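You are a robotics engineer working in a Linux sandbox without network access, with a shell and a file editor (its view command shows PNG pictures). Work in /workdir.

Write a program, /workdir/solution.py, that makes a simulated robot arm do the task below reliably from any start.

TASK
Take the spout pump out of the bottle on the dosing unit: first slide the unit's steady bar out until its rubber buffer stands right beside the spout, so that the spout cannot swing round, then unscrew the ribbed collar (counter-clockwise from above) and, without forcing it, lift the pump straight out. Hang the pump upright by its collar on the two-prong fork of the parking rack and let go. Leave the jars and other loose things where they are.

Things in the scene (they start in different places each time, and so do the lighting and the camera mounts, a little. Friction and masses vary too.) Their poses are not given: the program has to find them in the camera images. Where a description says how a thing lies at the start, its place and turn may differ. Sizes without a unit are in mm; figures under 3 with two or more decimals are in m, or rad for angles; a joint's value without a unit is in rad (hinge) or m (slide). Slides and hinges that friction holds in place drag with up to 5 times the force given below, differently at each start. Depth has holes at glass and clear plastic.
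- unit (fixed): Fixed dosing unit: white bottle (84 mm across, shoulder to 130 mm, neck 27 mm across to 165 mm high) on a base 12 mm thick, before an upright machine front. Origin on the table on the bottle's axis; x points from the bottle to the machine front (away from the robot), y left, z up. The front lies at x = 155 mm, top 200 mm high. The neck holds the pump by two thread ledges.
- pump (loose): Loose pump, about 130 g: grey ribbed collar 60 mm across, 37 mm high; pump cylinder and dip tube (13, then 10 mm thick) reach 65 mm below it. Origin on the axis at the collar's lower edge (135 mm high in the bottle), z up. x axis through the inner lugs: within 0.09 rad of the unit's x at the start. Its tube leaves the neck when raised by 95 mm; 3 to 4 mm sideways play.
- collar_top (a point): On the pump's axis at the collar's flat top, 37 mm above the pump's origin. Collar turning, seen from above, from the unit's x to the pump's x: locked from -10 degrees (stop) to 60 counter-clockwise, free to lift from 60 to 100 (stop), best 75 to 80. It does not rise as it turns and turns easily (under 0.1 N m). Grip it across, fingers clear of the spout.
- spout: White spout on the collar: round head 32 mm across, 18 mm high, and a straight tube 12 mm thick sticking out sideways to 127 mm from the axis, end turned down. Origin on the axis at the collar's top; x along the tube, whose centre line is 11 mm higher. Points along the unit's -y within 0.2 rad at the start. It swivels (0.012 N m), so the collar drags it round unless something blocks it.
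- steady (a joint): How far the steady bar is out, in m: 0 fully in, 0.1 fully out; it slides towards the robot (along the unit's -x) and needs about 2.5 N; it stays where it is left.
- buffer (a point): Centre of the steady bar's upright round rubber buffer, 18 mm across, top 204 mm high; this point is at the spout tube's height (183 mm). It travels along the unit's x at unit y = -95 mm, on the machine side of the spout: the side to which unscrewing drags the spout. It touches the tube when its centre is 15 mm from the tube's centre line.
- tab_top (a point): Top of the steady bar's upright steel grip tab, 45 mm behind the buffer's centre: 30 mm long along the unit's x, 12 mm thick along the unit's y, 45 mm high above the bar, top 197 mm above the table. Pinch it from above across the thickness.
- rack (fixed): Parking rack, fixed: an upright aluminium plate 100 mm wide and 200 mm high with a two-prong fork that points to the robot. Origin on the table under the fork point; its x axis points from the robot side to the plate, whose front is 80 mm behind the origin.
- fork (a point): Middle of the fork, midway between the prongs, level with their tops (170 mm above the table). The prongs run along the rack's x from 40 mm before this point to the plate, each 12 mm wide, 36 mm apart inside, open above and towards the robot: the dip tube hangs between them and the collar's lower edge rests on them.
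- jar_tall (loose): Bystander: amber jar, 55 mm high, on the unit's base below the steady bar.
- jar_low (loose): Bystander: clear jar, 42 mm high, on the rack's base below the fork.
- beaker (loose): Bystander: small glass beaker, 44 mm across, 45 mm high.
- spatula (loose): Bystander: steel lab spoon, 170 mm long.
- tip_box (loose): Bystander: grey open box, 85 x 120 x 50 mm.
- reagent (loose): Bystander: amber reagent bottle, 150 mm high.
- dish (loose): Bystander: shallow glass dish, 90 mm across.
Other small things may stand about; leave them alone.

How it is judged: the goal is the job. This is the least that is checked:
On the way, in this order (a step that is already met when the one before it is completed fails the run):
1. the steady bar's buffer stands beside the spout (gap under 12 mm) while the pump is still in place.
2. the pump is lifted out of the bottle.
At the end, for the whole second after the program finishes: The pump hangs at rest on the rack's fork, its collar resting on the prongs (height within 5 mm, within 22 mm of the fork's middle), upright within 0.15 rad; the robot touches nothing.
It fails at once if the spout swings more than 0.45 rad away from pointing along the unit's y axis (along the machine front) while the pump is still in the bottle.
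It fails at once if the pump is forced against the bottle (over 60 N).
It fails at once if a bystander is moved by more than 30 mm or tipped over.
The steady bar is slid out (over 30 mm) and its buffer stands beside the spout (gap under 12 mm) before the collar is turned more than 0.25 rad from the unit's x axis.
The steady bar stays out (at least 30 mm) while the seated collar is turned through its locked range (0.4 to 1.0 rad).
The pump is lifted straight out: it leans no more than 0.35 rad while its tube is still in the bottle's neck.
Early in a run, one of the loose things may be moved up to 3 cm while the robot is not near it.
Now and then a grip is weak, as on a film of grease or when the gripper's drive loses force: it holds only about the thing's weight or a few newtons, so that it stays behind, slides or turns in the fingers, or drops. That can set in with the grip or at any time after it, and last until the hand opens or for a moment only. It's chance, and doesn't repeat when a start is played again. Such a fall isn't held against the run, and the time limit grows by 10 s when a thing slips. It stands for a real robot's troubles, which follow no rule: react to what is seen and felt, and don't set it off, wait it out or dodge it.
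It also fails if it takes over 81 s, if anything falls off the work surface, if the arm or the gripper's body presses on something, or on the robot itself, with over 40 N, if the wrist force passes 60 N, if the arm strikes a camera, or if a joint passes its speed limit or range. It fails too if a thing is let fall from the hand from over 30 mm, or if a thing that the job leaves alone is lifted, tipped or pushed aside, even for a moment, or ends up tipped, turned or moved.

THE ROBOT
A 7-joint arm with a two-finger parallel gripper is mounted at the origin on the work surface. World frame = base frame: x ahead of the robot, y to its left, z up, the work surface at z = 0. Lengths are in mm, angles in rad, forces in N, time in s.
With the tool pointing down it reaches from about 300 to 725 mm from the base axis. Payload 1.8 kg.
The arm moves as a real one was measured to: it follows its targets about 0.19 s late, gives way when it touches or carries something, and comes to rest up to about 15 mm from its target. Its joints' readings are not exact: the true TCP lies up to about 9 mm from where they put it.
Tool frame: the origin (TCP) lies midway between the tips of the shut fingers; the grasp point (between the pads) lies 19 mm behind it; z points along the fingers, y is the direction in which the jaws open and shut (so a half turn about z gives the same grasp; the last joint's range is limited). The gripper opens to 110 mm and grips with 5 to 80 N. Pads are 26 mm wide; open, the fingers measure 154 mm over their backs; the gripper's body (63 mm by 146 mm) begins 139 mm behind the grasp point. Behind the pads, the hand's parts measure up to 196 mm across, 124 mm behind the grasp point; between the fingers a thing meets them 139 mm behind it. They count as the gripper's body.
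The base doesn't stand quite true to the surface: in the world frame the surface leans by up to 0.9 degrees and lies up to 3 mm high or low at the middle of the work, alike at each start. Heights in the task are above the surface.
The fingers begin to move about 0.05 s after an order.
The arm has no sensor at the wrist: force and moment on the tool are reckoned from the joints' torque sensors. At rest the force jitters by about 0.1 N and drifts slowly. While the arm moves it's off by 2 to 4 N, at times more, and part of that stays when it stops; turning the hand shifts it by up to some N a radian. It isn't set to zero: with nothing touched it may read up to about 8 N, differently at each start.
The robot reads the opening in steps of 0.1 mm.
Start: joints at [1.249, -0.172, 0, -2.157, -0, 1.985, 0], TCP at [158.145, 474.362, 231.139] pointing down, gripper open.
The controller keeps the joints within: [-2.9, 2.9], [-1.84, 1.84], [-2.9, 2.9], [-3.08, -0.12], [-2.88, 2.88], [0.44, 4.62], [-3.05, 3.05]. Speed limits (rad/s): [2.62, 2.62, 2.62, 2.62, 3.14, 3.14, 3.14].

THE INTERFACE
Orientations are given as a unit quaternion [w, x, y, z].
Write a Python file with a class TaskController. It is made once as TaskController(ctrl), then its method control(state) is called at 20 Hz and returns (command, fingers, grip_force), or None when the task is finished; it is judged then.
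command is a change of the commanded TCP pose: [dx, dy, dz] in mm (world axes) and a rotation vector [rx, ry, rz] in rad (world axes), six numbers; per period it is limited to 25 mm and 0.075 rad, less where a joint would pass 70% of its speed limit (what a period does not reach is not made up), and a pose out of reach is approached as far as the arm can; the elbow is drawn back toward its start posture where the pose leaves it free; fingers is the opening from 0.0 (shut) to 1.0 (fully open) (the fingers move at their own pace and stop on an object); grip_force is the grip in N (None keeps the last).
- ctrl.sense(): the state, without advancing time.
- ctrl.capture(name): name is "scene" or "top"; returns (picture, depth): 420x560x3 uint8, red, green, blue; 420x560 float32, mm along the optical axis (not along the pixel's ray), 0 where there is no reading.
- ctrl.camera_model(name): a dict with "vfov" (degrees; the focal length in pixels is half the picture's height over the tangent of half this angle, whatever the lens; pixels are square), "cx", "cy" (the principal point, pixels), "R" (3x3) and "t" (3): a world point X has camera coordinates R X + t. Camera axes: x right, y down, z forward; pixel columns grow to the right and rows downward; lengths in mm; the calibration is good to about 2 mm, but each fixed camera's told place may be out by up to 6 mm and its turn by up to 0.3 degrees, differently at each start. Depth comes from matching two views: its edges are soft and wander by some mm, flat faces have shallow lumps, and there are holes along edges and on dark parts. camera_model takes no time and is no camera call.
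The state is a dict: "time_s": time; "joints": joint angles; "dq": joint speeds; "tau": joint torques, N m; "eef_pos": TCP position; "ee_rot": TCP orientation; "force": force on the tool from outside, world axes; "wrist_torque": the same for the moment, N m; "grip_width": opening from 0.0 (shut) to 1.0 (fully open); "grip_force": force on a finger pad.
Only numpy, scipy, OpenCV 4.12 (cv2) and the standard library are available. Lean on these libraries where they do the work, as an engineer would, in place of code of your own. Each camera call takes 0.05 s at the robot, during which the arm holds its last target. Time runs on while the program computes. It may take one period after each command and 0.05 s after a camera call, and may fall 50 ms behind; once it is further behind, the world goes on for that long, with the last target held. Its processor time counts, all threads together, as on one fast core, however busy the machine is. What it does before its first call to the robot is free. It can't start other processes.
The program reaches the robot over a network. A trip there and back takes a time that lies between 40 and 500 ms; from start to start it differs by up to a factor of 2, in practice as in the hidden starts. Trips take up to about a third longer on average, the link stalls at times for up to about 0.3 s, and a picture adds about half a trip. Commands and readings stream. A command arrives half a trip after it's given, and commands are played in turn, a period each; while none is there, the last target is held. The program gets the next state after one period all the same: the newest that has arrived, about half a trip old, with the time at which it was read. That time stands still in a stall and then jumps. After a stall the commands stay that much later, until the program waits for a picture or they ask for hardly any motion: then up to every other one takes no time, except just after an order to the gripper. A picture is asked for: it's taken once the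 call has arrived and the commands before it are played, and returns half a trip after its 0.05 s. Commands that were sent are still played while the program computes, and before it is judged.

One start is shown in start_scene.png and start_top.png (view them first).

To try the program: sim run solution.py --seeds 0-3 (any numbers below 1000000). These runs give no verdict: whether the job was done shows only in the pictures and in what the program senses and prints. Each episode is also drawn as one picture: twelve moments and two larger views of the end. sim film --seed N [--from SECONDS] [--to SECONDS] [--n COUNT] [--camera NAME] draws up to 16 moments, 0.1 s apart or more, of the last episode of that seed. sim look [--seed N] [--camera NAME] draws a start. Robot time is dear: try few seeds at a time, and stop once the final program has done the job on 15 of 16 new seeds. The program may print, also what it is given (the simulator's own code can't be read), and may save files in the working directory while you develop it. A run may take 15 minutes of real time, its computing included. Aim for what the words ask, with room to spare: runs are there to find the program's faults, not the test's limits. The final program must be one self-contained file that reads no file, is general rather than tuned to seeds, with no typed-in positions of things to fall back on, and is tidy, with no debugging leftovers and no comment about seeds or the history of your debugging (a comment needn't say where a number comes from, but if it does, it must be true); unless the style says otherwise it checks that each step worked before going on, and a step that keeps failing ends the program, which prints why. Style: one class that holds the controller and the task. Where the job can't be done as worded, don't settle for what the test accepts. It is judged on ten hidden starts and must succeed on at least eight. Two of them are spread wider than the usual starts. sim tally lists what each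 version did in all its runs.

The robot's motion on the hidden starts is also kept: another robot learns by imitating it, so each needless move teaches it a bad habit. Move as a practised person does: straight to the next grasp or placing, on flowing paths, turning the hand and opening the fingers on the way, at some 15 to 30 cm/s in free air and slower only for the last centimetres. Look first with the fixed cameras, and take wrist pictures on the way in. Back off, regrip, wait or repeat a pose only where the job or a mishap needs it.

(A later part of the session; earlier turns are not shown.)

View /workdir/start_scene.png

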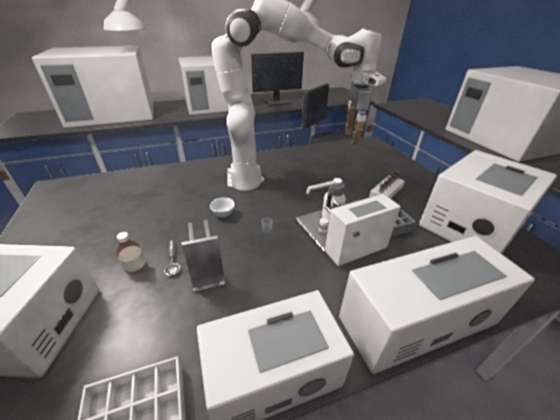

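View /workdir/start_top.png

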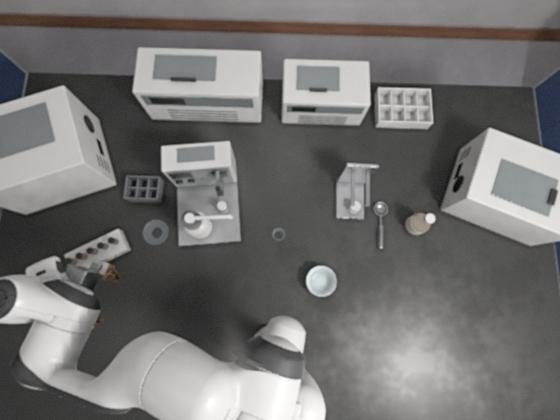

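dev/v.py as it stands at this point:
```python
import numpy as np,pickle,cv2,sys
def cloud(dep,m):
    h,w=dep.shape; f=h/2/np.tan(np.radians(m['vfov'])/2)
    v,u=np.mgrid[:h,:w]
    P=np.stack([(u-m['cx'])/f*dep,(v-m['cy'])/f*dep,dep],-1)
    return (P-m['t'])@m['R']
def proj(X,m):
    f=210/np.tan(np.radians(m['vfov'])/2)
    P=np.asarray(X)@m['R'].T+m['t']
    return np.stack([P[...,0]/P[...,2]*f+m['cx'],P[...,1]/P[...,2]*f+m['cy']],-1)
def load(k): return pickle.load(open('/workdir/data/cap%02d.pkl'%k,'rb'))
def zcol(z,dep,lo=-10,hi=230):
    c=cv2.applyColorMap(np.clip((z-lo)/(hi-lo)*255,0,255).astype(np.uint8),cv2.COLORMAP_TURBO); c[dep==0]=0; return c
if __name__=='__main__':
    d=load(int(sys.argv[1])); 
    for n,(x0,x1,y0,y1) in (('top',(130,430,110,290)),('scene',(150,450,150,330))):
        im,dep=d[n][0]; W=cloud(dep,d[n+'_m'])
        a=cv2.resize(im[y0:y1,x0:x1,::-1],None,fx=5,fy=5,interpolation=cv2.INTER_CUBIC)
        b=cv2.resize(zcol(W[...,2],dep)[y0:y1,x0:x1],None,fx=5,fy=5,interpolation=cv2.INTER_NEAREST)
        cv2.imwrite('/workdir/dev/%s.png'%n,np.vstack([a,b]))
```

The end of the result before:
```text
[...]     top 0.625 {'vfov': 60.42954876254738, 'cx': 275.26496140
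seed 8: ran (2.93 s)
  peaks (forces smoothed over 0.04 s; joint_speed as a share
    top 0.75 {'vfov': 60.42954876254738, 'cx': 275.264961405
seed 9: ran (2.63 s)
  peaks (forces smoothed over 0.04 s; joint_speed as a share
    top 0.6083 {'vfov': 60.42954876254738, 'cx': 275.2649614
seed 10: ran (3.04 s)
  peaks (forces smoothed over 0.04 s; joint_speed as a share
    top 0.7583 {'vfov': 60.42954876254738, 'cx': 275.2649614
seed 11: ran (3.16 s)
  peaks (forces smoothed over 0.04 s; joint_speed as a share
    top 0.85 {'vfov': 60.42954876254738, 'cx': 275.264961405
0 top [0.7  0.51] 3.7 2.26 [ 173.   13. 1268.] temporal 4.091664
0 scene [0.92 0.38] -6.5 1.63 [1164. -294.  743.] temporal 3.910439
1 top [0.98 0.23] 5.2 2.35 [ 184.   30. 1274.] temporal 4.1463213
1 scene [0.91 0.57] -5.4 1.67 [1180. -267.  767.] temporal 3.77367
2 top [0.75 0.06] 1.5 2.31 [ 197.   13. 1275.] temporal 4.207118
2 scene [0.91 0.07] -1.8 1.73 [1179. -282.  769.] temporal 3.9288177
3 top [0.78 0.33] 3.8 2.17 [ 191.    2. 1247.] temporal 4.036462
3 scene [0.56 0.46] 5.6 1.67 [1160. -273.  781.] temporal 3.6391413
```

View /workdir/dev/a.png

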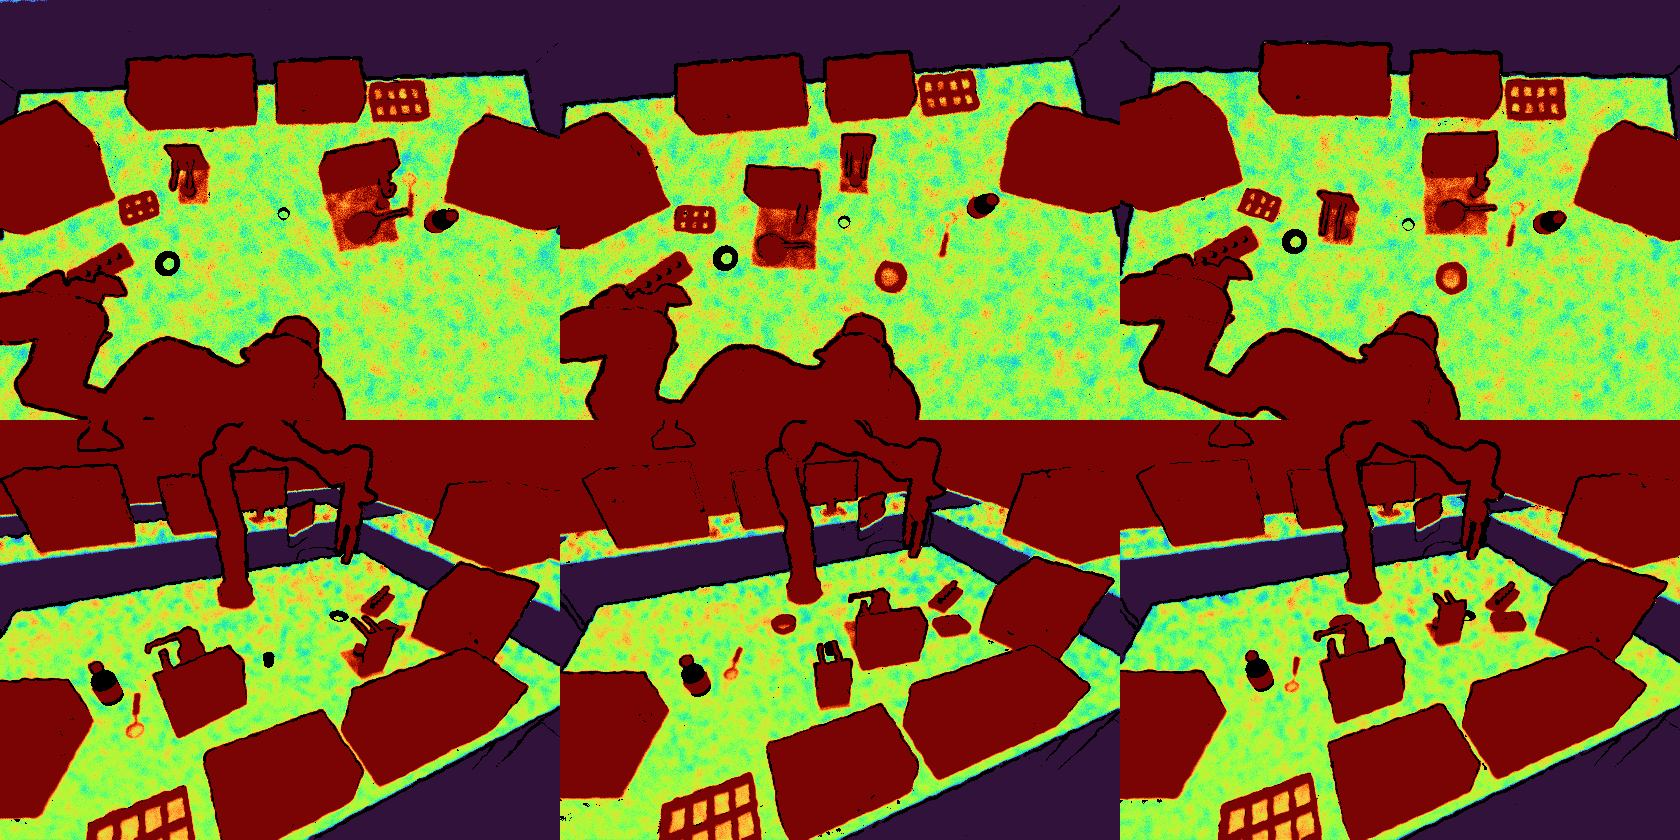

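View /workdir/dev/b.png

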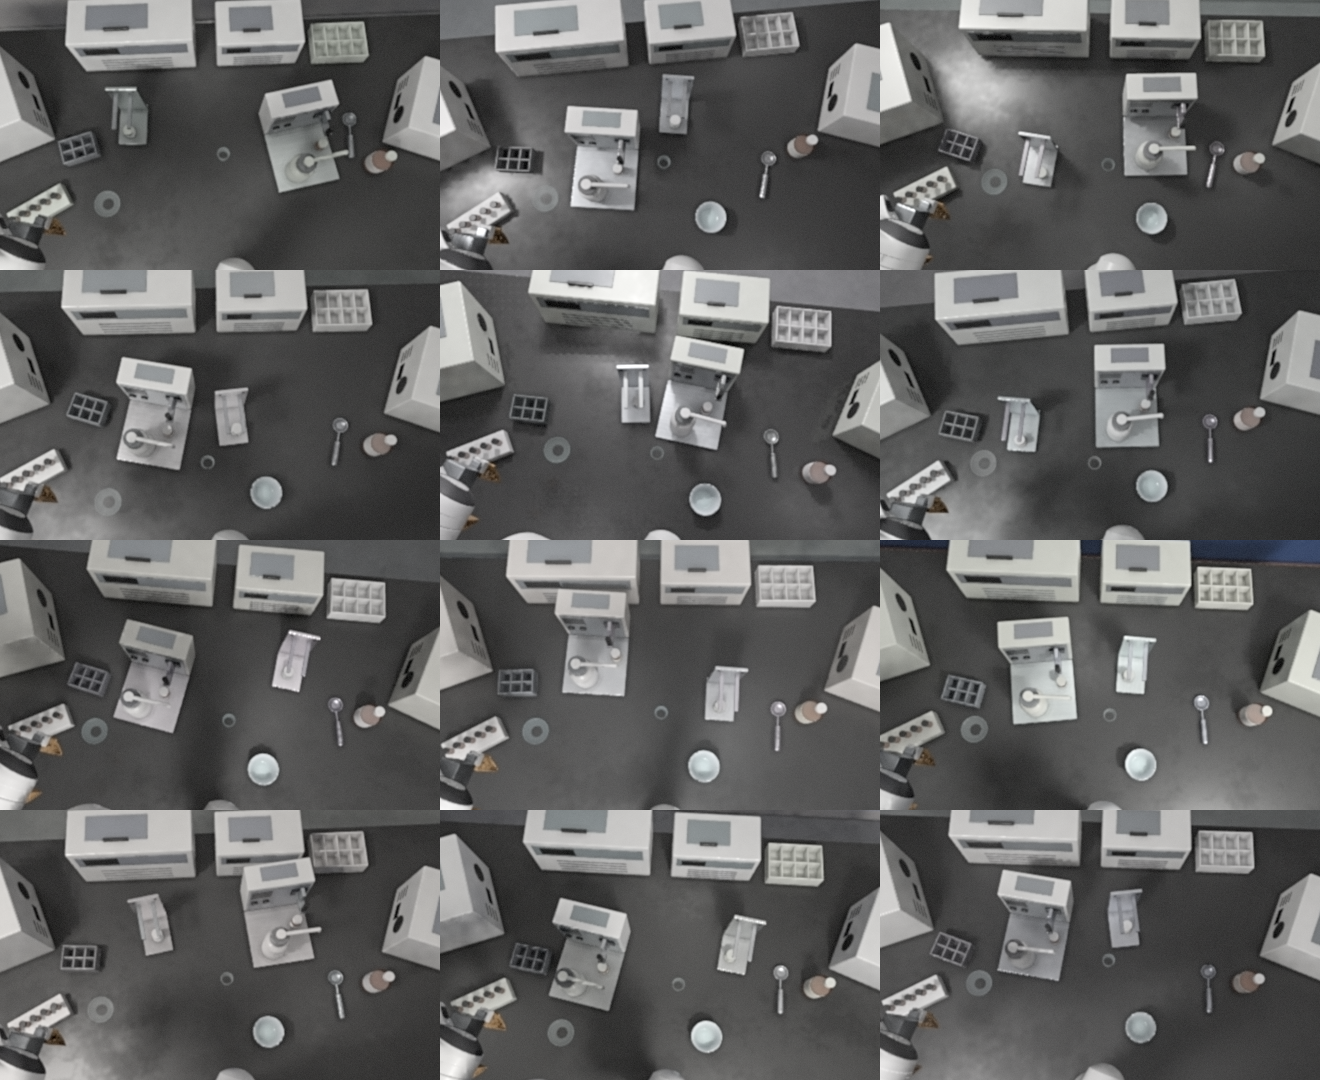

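```bash
cd /workdir; cat > dev/v3.py <<'E'
from v import *
def level(dep,m):
    W=cloud(dep,m)
    ok=(dep>0)&(abs(W[...,2])<25)&(W[...,0]>150)&(W[...,0]<800)&(abs(W[...,1])<450)
    P=W[ok]; A=np.c_[P[:,0]-500,P[:,1],np.ones(len(P))]; w=np.ones(len(P),bool)
    for i in range(8):
        c=np.linalg.lstsq(A[w],P[w,2],rcond=None)[0]; e=P[:,2]-A@c; w=abs(e)<2.5*e[w].std()
    from scipy.spatial.transform import Rotation as Ro
    n=np.array([-c[0],-c[1],1]);n/=np.linalg.norm(n)
    Q=Ro.from_rotvec(np.cross([0,0,1],n)).as_matrix(); o=np.array([500,0,c[2]])
    # world = Q(T-[500,0,0])+o
    m2=dict(m); m2['R']=m['R']@Q; m2['t']=m['t']+m['R']@(o-Q@[500,0,0]); return m2,c
def rect(im,m,x,y,a,z,xr,yr,s=0.5):
    X,Y=np.meshgrid(np.arange(xr[1],xr[0],-s),np.arange(yr[1],yr[0],-s),indexing='ij')
    P=np.stack([x+np.cos(a)*X-np.sin(a)*Y,y+np.sin(a)*X+np.cos(a)*Y,X*0+z],-1)
    uv=proj(P,m).astype(np.float32); return cv2.remap(im,uv[...,0],uv[...,1],cv2.INTER_CUBIC)
if __name__=='__main__':
  out=[];cs=[]
  for k in range(12):
    d=load(k); dep=d['top'][0][1]; m,c=level(dep,d['top_m']); W=cloud(dep,m)
    cs.append([c,level(d['scene'][0][1],d['scene_m'])[1]])
    ok=(dep>0)&(W[...,0]>250)&(W[...,0]<900)&(abs(W[...,1])<450)
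    P=W[ok];P=P[np.argsort(P[:,2])]
    g=np.zeros((217,300),np.float32)-50
    g[((900-P[:,0])/3).astype(int),((450-P[:,1])/3).astype(int)]=P[:,2]
    out.append(cv2.resize(zcol(g,g+50),None,fx=2,fy=2,interpolation=0))
  cv2.imwrite('/workdir/dev/a.png',np.vstack([np.hstack(out[i:i+3]) for i in range(0,12,3)]))
  cs=np.array(cs); cs[...,:2]=np.degrees(cs[...,:2]); print(cs.mean(0),cs.std(0))
E
python3 dev/v3.py
```

View /workdir/dev/a.png

```text
[[ 0.7892437   0.21949019  0.49682832]
 [ 0.83862095  0.28007515 -1.80493236]] [[0.10715571 0.13115239 3.78534248]
 [0.15907786 0.17174164 4.02503273]]
```

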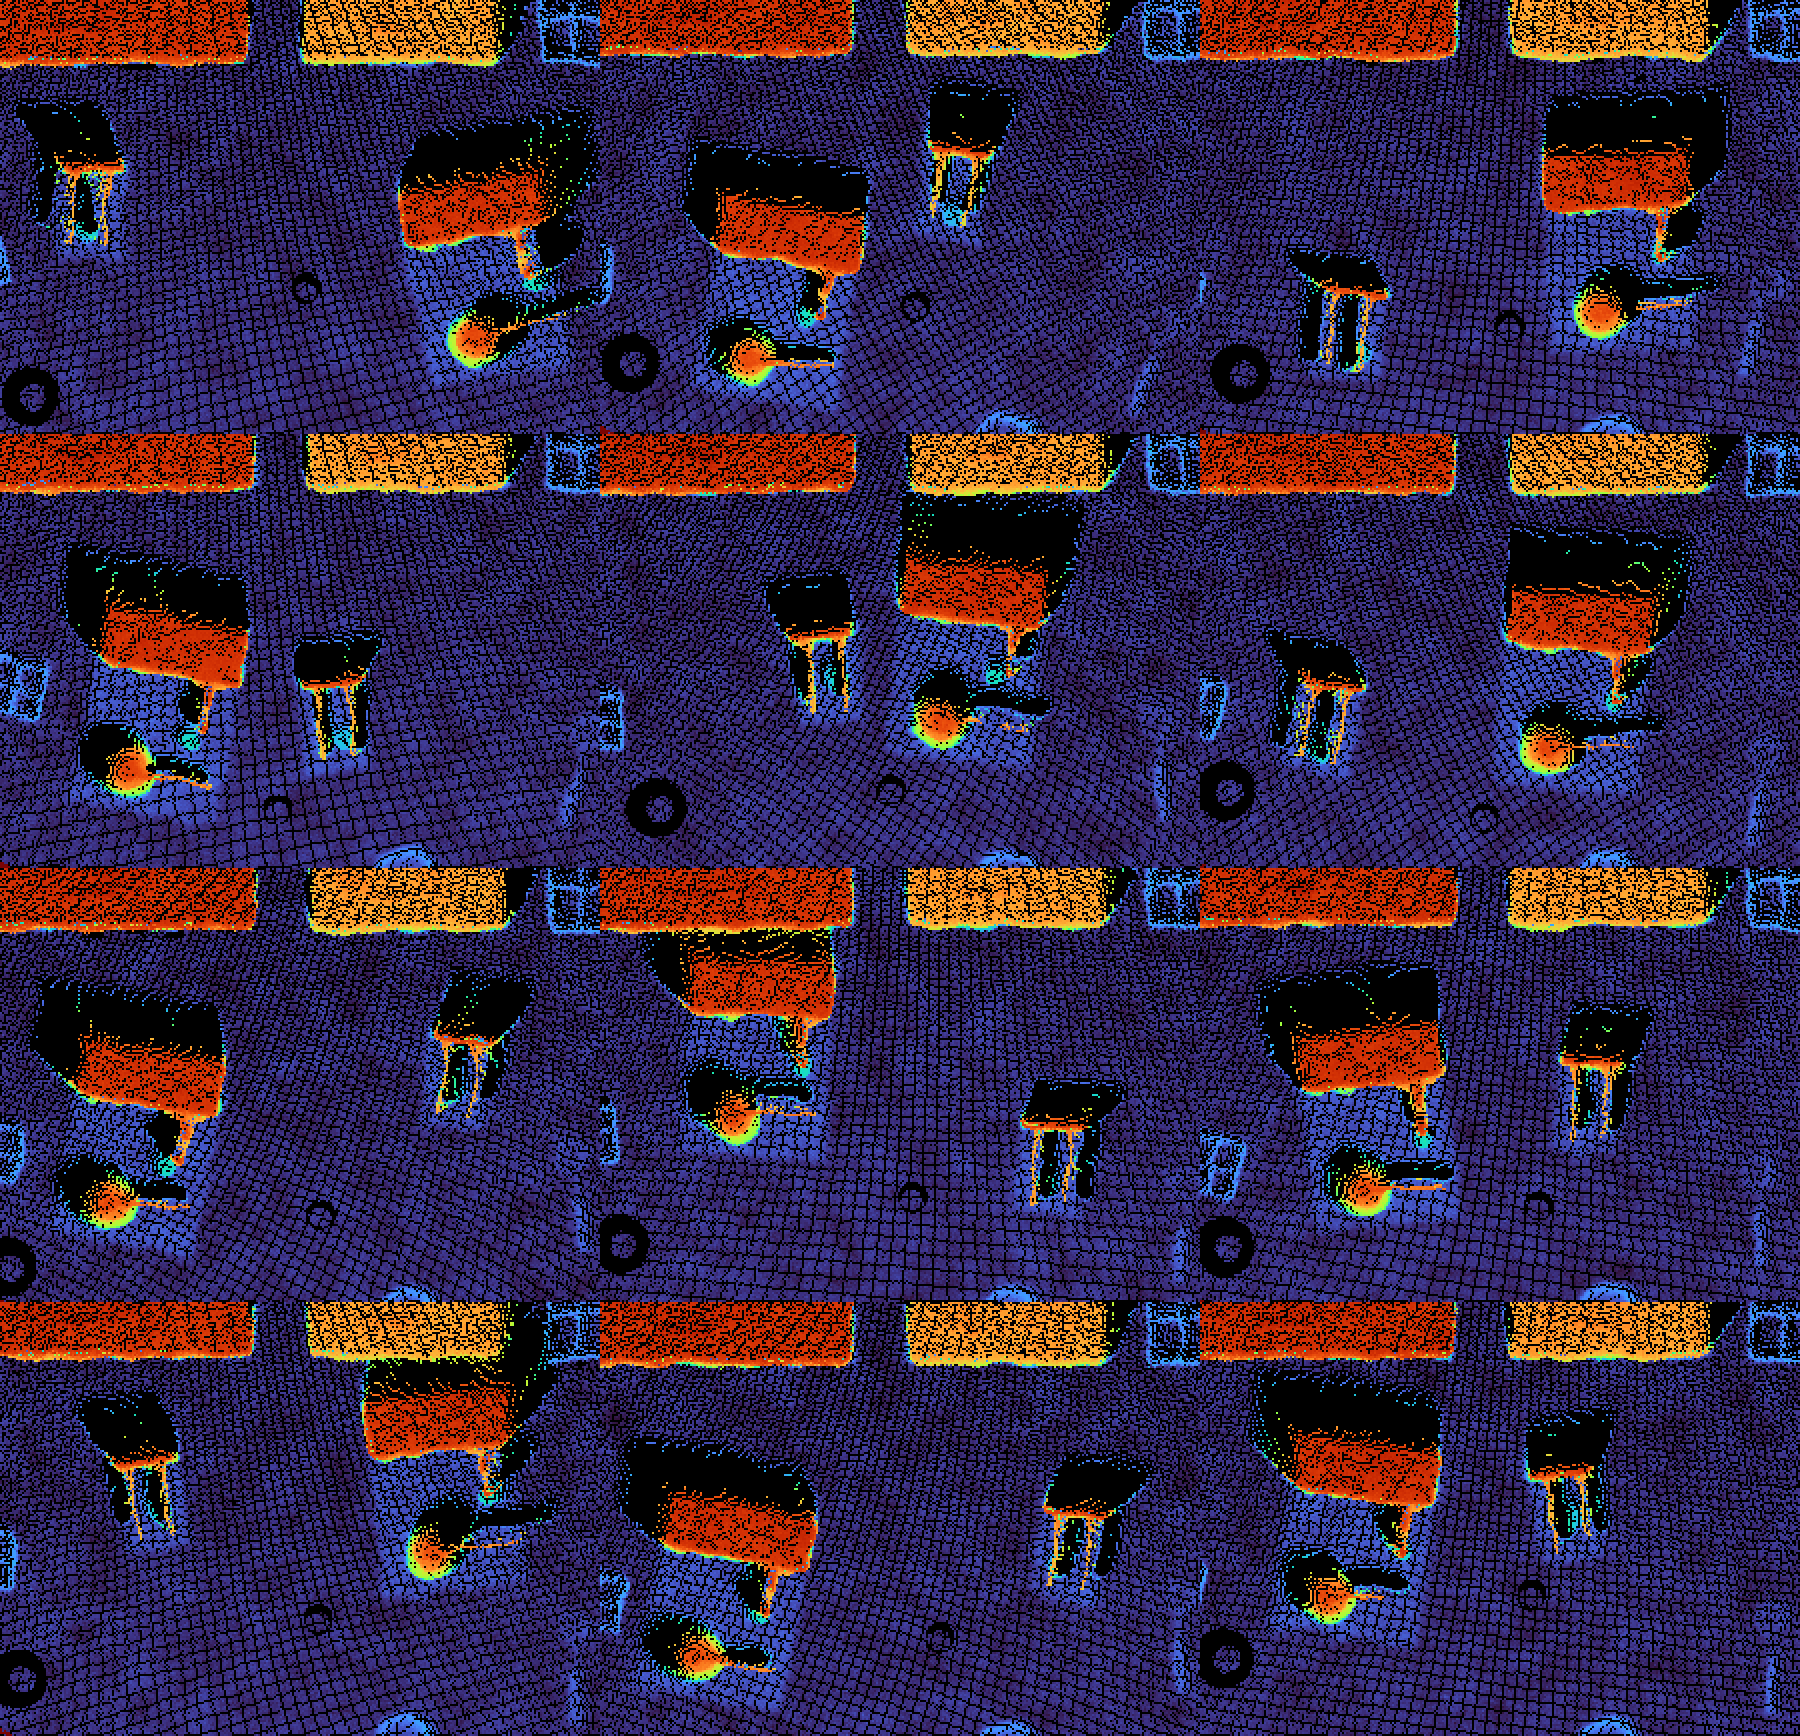

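```bash
cd /workdir; cat > dev/v4.py <<'E'
from v3 import *
import time
C=4.
def plan(W,dep):
    ok=(dep>0)&(W[...,0]>150)&(W[...,0]<950)&(abs(W[...,1])<560)&(W[...,2]>150)&(W[...,2]<220)
    P=W[ok]; g=np.zeros((200,280),np.float32)
    g[((P[:,0]-150)/C).astype(int),((P[:,1]+560)/C).astype(int)]=1
    return g
def match(g,tf,half):
    r=np.arange(-half,half+1)*C; X,Y=np.meshgrid(r,r,indexing='ij'); best=(-9,)
    for a in np.arange(-.7,.71,.05):
        x=np.cos(a)*X+np.sin(a)*Y; y=-np.sin(a)*X+np.cos(a)*Y
        s=cv2.filter2D(g,-1,tf(x,y).astype(np.float32),borderType=cv2.BORDER_CONSTANT)
        i,j=np.unravel_index(s.argmax(),s.shape)
        if s[i,j]>best[0]: best=(s[i,j],150+(i+.5)*C,-560+(j+.5)*C,a)
    return best
def box(x,y,a,b,c,d): return (x>a)&(x<b)&(y>c)&(y<d)
def nz(m): return m/m.sum()
def ut(x,y):
    r=np.hypot(x,y)
    return nz(r<30)*.5+nz(box(x,y,155,245,-135,85))*.5-nz((r>40)&(r<70)&(y>-30))*.5-nz(box(x,y,115,150,-70,85)|box(x,y,155,245,90,110)|box(x,y,155,245,-160,-140))*.5
def rt(x,y):
    y=abs(y)
    return nz(box(x,y,-40,80,18,30)|box(x,y,76,90,-1,50))-nz(box(x,y,-60,70,-1,13)|box(x,y,-60,70,36,60)|box(x,y,95,115,-1,60)|box(x,y,-60,-45,-1,60))
if __name__=='__main__':
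  U=[];R=[];poses=[]
  for k in range(12):
    d=load(k); dep=d['top'][0][1]; m,c=level(dep,d['top_m']); W=cloud(dep,m)
    t=time.time();g=plan(W,dep); u=match(g,ut,75); r=match(g,rt,35); print(k,np.round(u,2),np.round(r,2),time.time()-t)
    poses.append((u[1:],r[1:]))
    im=d['top'][0][0][...,::-1]
    U.append(rect(im,m,*u[1:],195,(-60,270),(-170,120),.7)); R.append(rect(im,m,*r[1:],170,(-80,130),(-100,100),.5))
  cv2.imwrite('/workdir/dev/a.png',np.vstack([np.hstack(U[i:i+4]) for i in range(0,12,4)]))
  cv2.imwrite('/workdir/dev/b.png',np.vstack([np.hstack(R[i:i+4]) for i in range(0,12,4)]))
  pickle.dump(poses,open('/workdir/data/poses.pkl','wb'))
E
python3 dev/v4.py
```

View /workdir/dev/a.png

View /workdir/dev/b.png

```text
0 [ 8.70e-01  3.88e+02 -2.62e+02  1.50e-01] [ 5.70e-01  5.68e+02  3.18e+02 -5.00e-02] 0.8792529106140137
1 [ 8.50e-01  3.60e+02  2.22e+02 -1.50e-01] [ 5.00e-01  5.92e+02 -7.80e+01 -1.50e-01] 0.6532931327819824
2 [   0.88  428.   -150.      0.  ] [ 5.5e-01  3.8e+02  2.3e+02 -1.0e-01] 0.7566409111022949
3 [ 8.80e-01  3.92e+02  2.54e+02 -2.00e-01] [ 5.20e-01  4.44e+02 -5.40e+01  5.00e-02] 0.7589626312255859
4 [ 8.90e-01  4.68e+02 -6.20e+01 -1.50e-01] [5.80e-01 5.16e+02 1.10e+02 1.00e-01] 0.8061337471008301
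5 [ 8.70e-01  4.24e+02 -7.00e+01 -1.50e-01] [ 5.70e-01  4.44e+02  2.66e+02 -2.00e-01] 0.74159836769104
6 [ 8.50e-01  3.96e+02  2.86e+02 -2.00e-01] [ 5.00e-01  5.60e+02 -2.34e+02 -1.50e-01] 0.9195678234100342
7 [ 8.40e-01  5.24e+02  2.46e+02 -5.00e-02] [ 5.70e-01  4.32e+02 -2.26e+02 -5.00e-02] 0.7948875427246094
8 [8.70e-01 4.16e+02 2.02e+02 1.00e-01] [ 5.90e-01  5.28e+02 -1.34e+02 -5.00e-02] 0.7087254524230957
9 [ 8.00e-01  5.20e+02 -1.94e+02  5.00e-02] [5.50e-01 5.80e+02 2.22e+02 1.50e-01] 0.7050755023956299
10 [ 8.30e-01  3.68e+02  3.06e+02 -2.00e-01] [ 5.80e-01  5.00e+02 -2.54e+02 -1.00e-01] 0.686687707901001
11 [ 8.60e-01  4.56e+02  2.54e+02 -1.50e-01] [ 5.20e-01  5.64e+02 -1.06e+02  1.50e-01] 0.7042210102081299
```

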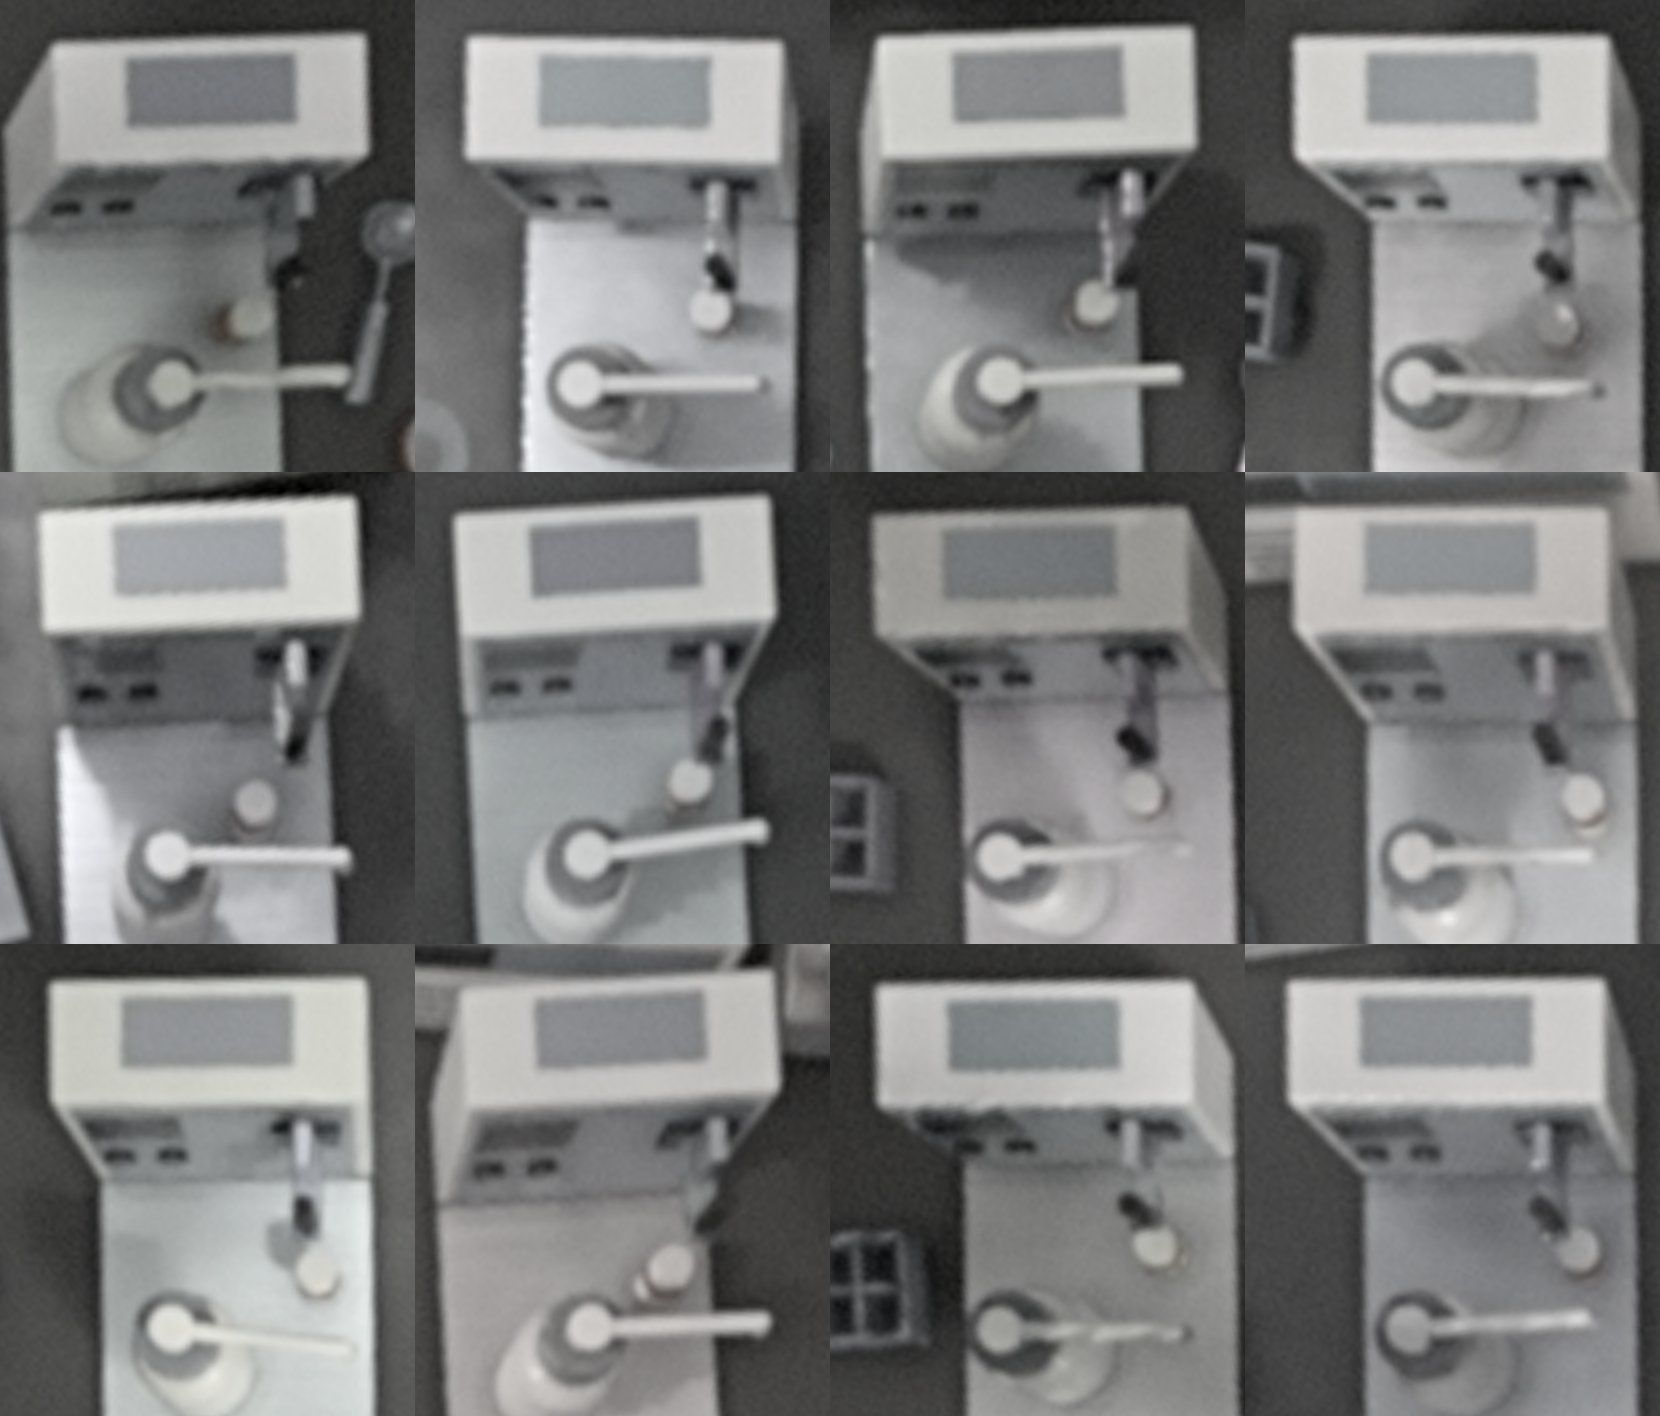

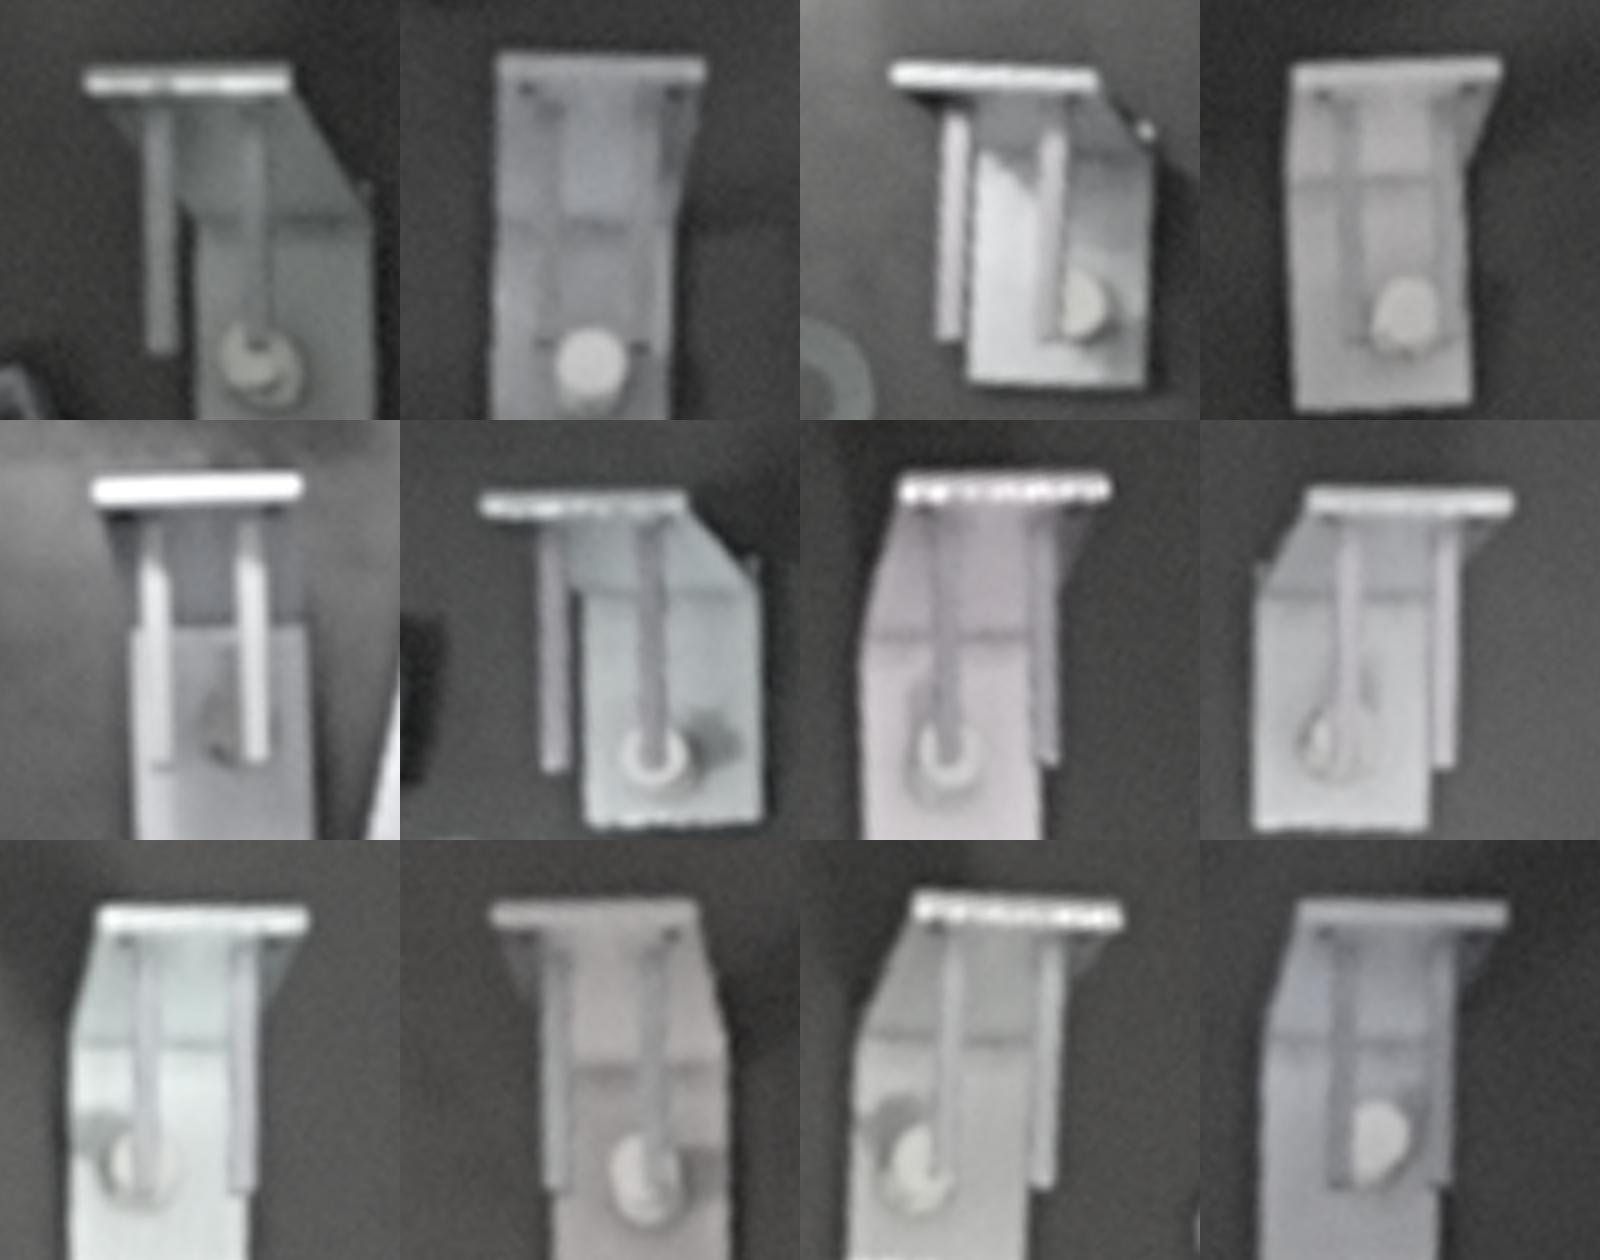

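```bash
cd /workdir; cat > dev/v5.py <<'E'
from v3 import *
from scipy.optimize import least_squares
def seg(a,b,step=6):
    a,b=np.array(a,float),np.array(b,float); n=max(2,int(np.linalg.norm(b-a)/step)); t=(np.arange(n)+.5)/n
    p=a+np.outer(t,b-a); return np.c_[p,np.tile((b-a)/np.linalg.norm(b-a),(n,1))]
def rectm(x0,x1,y0,y1,z): return [seg((x0,y0,z),(x1,y0,z)),seg((x1,y0,z),(x1,y1,z)),seg((x1,y1,z),(x0,y1,z)),seg((x0,y1,z),(x0,y0,z))]
def arc(r,z,a0,a1,n):
    a=np.linspace(a0,a1,n); return np.c_[r*np.cos(a),r*np.sin(a),a*0+z,-np.sin(a),np.cos(a),a*0]
def place(P,p):
    c,s=np.cos(p[2]),np.sin(p[2]); return np.stack([p[0]+c*P[...,0]-s*P[...,1],p[1]+s*P[...,0]+c*P[...,1],P[...,2]],-1)
def fit(g,m,E,p):
    p=np.array(p,float)
    for rng in (3,2,1.5):
        uv=proj(place(E[:,:3],p),m); t=proj(place(E[:,:3]+E[:,3:],p),m)-uv; sc=np.linalg.norm(t,axis=1,keepdims=True); t/=sc
        n=np.c_[t[:,1],-t[:,0]]; s=np.arange(-rng,rng+.01,.1)
        def samp(o):
            q=(uv[:,None]+(s+o)[None,:,None]*n[:,None]).astype(np.float32); return cv2.remap(g,q[...,0],q[...,1],cv2.INTER_CUBIC)
        G=abs(samp(.75)-samp(-.75)); i=G.argmax(1); gm=G.max(1); ok=(i>0)&(i<len(s)-1)&(gm>6)
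        w=np.sqrt(np.minimum(gm,25)/25)*ok; tgt=uv+s[i][:,None]*n
        f=lambda p:((proj(place(E[:,:3],p),m)-tgt)*n).sum(1)
        p=least_squares(lambda p:w*f(p),p,loss='cauchy',f_scale=.4,x_scale=[1,1,.01]).x
    # residual in mm outward
    out=np.c_[E[:,4],-E[:,3],0*E[:,0]]; k=((proj(place(E[:,:3]+out,p),m)-uv)*n).sum(1)-((proj(place(E[:,:3],p),m)-uv)*n).sum(1)
    return p,np.where(ok,-f(p)/k,np.nan)
UN=rectm(155,241,-140,80,200)+rectm(178,228,-90,30,201)+[arc(16,190,-.9,0.8,6),arc(16,190,.8,2.3,6),arc(16,190,2.3,4,6),seg((-65,-140,12),(60,-140,12)),seg((140,80,12),(-65,80,12)),seg((-65,80,12),(-65,-140,12))]
RK=rectm(80,92,-50,50,200)+rectm(-40,70,18,30,170)+rectm(-40,70,-30,-18,170)+[seg((-45,-50,10),(70,-50,10)),seg((70,50,10),(-45,50,10)),seg((-45,50,10),(-45,-50,10))]
if __name__=='__main__':
  poses=pickle.load(open('/workdir/data/poses.pkl','rb')); np.set_printoptions(precision=2,suppress=True,linewidth=200)
  res={}; ims=[]; new=[]
  for k in range(12):
    d=load(k); o=[];nn={}
    for n in ('top','scene'):
      im,dep=d[n][0]; m,c=level(dep,d[n+'_m']); g=cv2.cvtColor(im,cv2.COLOR_RGB2GRAY).astype(np.float32)
      big=cv2.resize(im[...,::-1],None,fx=4,fy=4,interpolation=cv2.INTER_CUBIC)
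      for j,M in enumerate((UN,RK)):
        E=np.vstack(M); p,r=fit(g,m,E,poses[k][j] if n=='top' else nn['top',j]); o.append(p*[1,1,57.3]); nn[n,j]=p
        res.setdefault((n,j),[]).append([np.nanmedian(x) for x in np.split(r,np.cumsum([len(e) for e in M])[:-1])])
        for u in proj(place(E[:,:3],p),m): cv2.circle(big,tuple(((u+.5)*4).astype(int)),1,(0,0,255),-1)
        u=(proj(place(np.array([[90,-30,100],[20,0,100]][j]),p),m)*4).astype(int)
        if k<4: ims.append(big[u[1]-220:u[1]+220,u[0]-220:u[0]+220])
      W=cloud(dep,m); q=proj(place(np.array([[x,y,200] for x in range(175,225,5) for y in range(-110,60,5)]),nn[n,0]),m).round().astype(int)
      o.append(np.median(W[q[:,1],q[:,0],2]))
    new.append(nn)
    print(k,o[0],o[3]-o[0],'|',o[1],o[4]-o[1],'z %.1f %.1f'%(o[2],o[5]))
  for key in res: print(key,'\n',np.nanmedian(res[key],0),'\n',np.nanstd(res[key],0))
  cv2.imwrite('/workdir/dev/a.png',np.vstack([np.hstack(ims[i:i+4]) for i in range(0,16,4)]))
  pickle.dump(new,open('/workdir/data/poses2.pkl','wb'))
E
python3 dev/v5.py 2>/dev/null
```

View /workdir/dev/a.png

```text
0 [ 388.82 -263.86   10.3 ] [  6.14 -10.26  -0.03] | [558.72 315.29  -2.01] [ 8.45 -4.52 -0.88] z 199.9 202.5
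1 [362.39 227.71  -9.43] [-10.56   3.62   0.65] | [589.18 -74.55 -10.  ] [-9.38  4.11 -0.27] z 200.5 200.3
2 [ 432.89 -149.97    1.68] [2.   2.92 0.27] | [378.88 229.63  -7.57] [ 2.81  2.36 -0.28] z 201.5 200.3
3 [395.44 256.77 -11.16] [-7.65  0.38  0.14] | [442.69 -53.53   5.  ] [-7.69 -0.32  0.38] z 200.8 201.8
4 [472.64 -59.94  -6.23] [-6.16  5.71 -0.3 ] | [514.64 106.84   7.64] [-6.55  6.77  0.23] z 201.3 202.4
5 [426.96 -71.45  -5.22] [ 0.49 -2.07  0.2 ] | [437.93 266.01 -10.54] [-2.51  0.39  0.12] z 200.4 201.1
6 [397.06 289.19  -9.98] [ 0.29 -0.66  0.78] | [ 556.93 -231.02   -7.48] [ 0.97 -0.8   0.24] z 200.3 200.1
7 [527.15 250.32  -2.74] [6.02 0.03 0.17] | [ 427.2  -223.48   -3.8 ] [ 0.71 -1.33  1.36] z 199.6 200.5
8 [418.59 204.07   6.44] [1.19 2.77 0.56] | [ 521.57 -130.64   -3.61] [ 2.73  1.62 -0.24] z 200.9 202.2
9 [ 522.14 -197.5     6.12] [-7.87 -0.27  0.32] | [573.39 219.13   9.02] [-6.65  3.96 -0.58] z 199.7 201.4
10 [369.48 308.6  -10.62] [-0.58 -3.07  0.18] | [ 497.33 -251.81   -8.85] [-2.2  -1.02 -0.19] z 201.1 202.2
11 [459.99 260.33  -8.14] [0.87 2.83 0.12] | [ 559.87 -101.54    7.83] [ 1.99  6.39 -0.01] z 202.9 200.3
('top', 0) 
 [ 0.07 -0.28  0.27  1.52 -0.02  0.38 -0.52 -1.    0.17 -0.26  0.04  0.88  0.78 -4.29] 
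 [0.88 0.26 0.64 0.7  0.33 0.27 0.55 0.6  0.64 0.44 0.87 0.47 0.41 0.89]
('top', 1) 
 [-0.15  0.13  0.11 -0.44  0.81  1.62  0.62 -0.68  0.85  0.11 -0.   -1.09  0.68  0.96  4.03] 
 [0.89 0.59 0.95 0.55 1.51 1.6  0.85 2.08 1.07 2.07 1.05 1.61 0.6  0.56 0.82]
('scene', 0) 
 [-0.   -0.22  0.31  0.23  0.13  0.42 -0.36  0.01  0.1   0.4   1.65  0.3   0.5  -2.55] 
 [1.24 0.88 0.53 0.45 0.68 0.61 0.73 0.72 0.73 1.27 1.28 1.18 1.88 1.76]
('scene', 1) 
 [ 0.65  0.95  1.41  0.35  0.7  -2.5   0.85  1.83  0.76 -3.71  0.75  2.33  0.52 -0.08  2.48] 
 [0.88 1.8  1.74 1.47 0.98 2.4  2.06 3.16 1.04 2.31 1.66 2.49 1.09 2.24 3.41]
```

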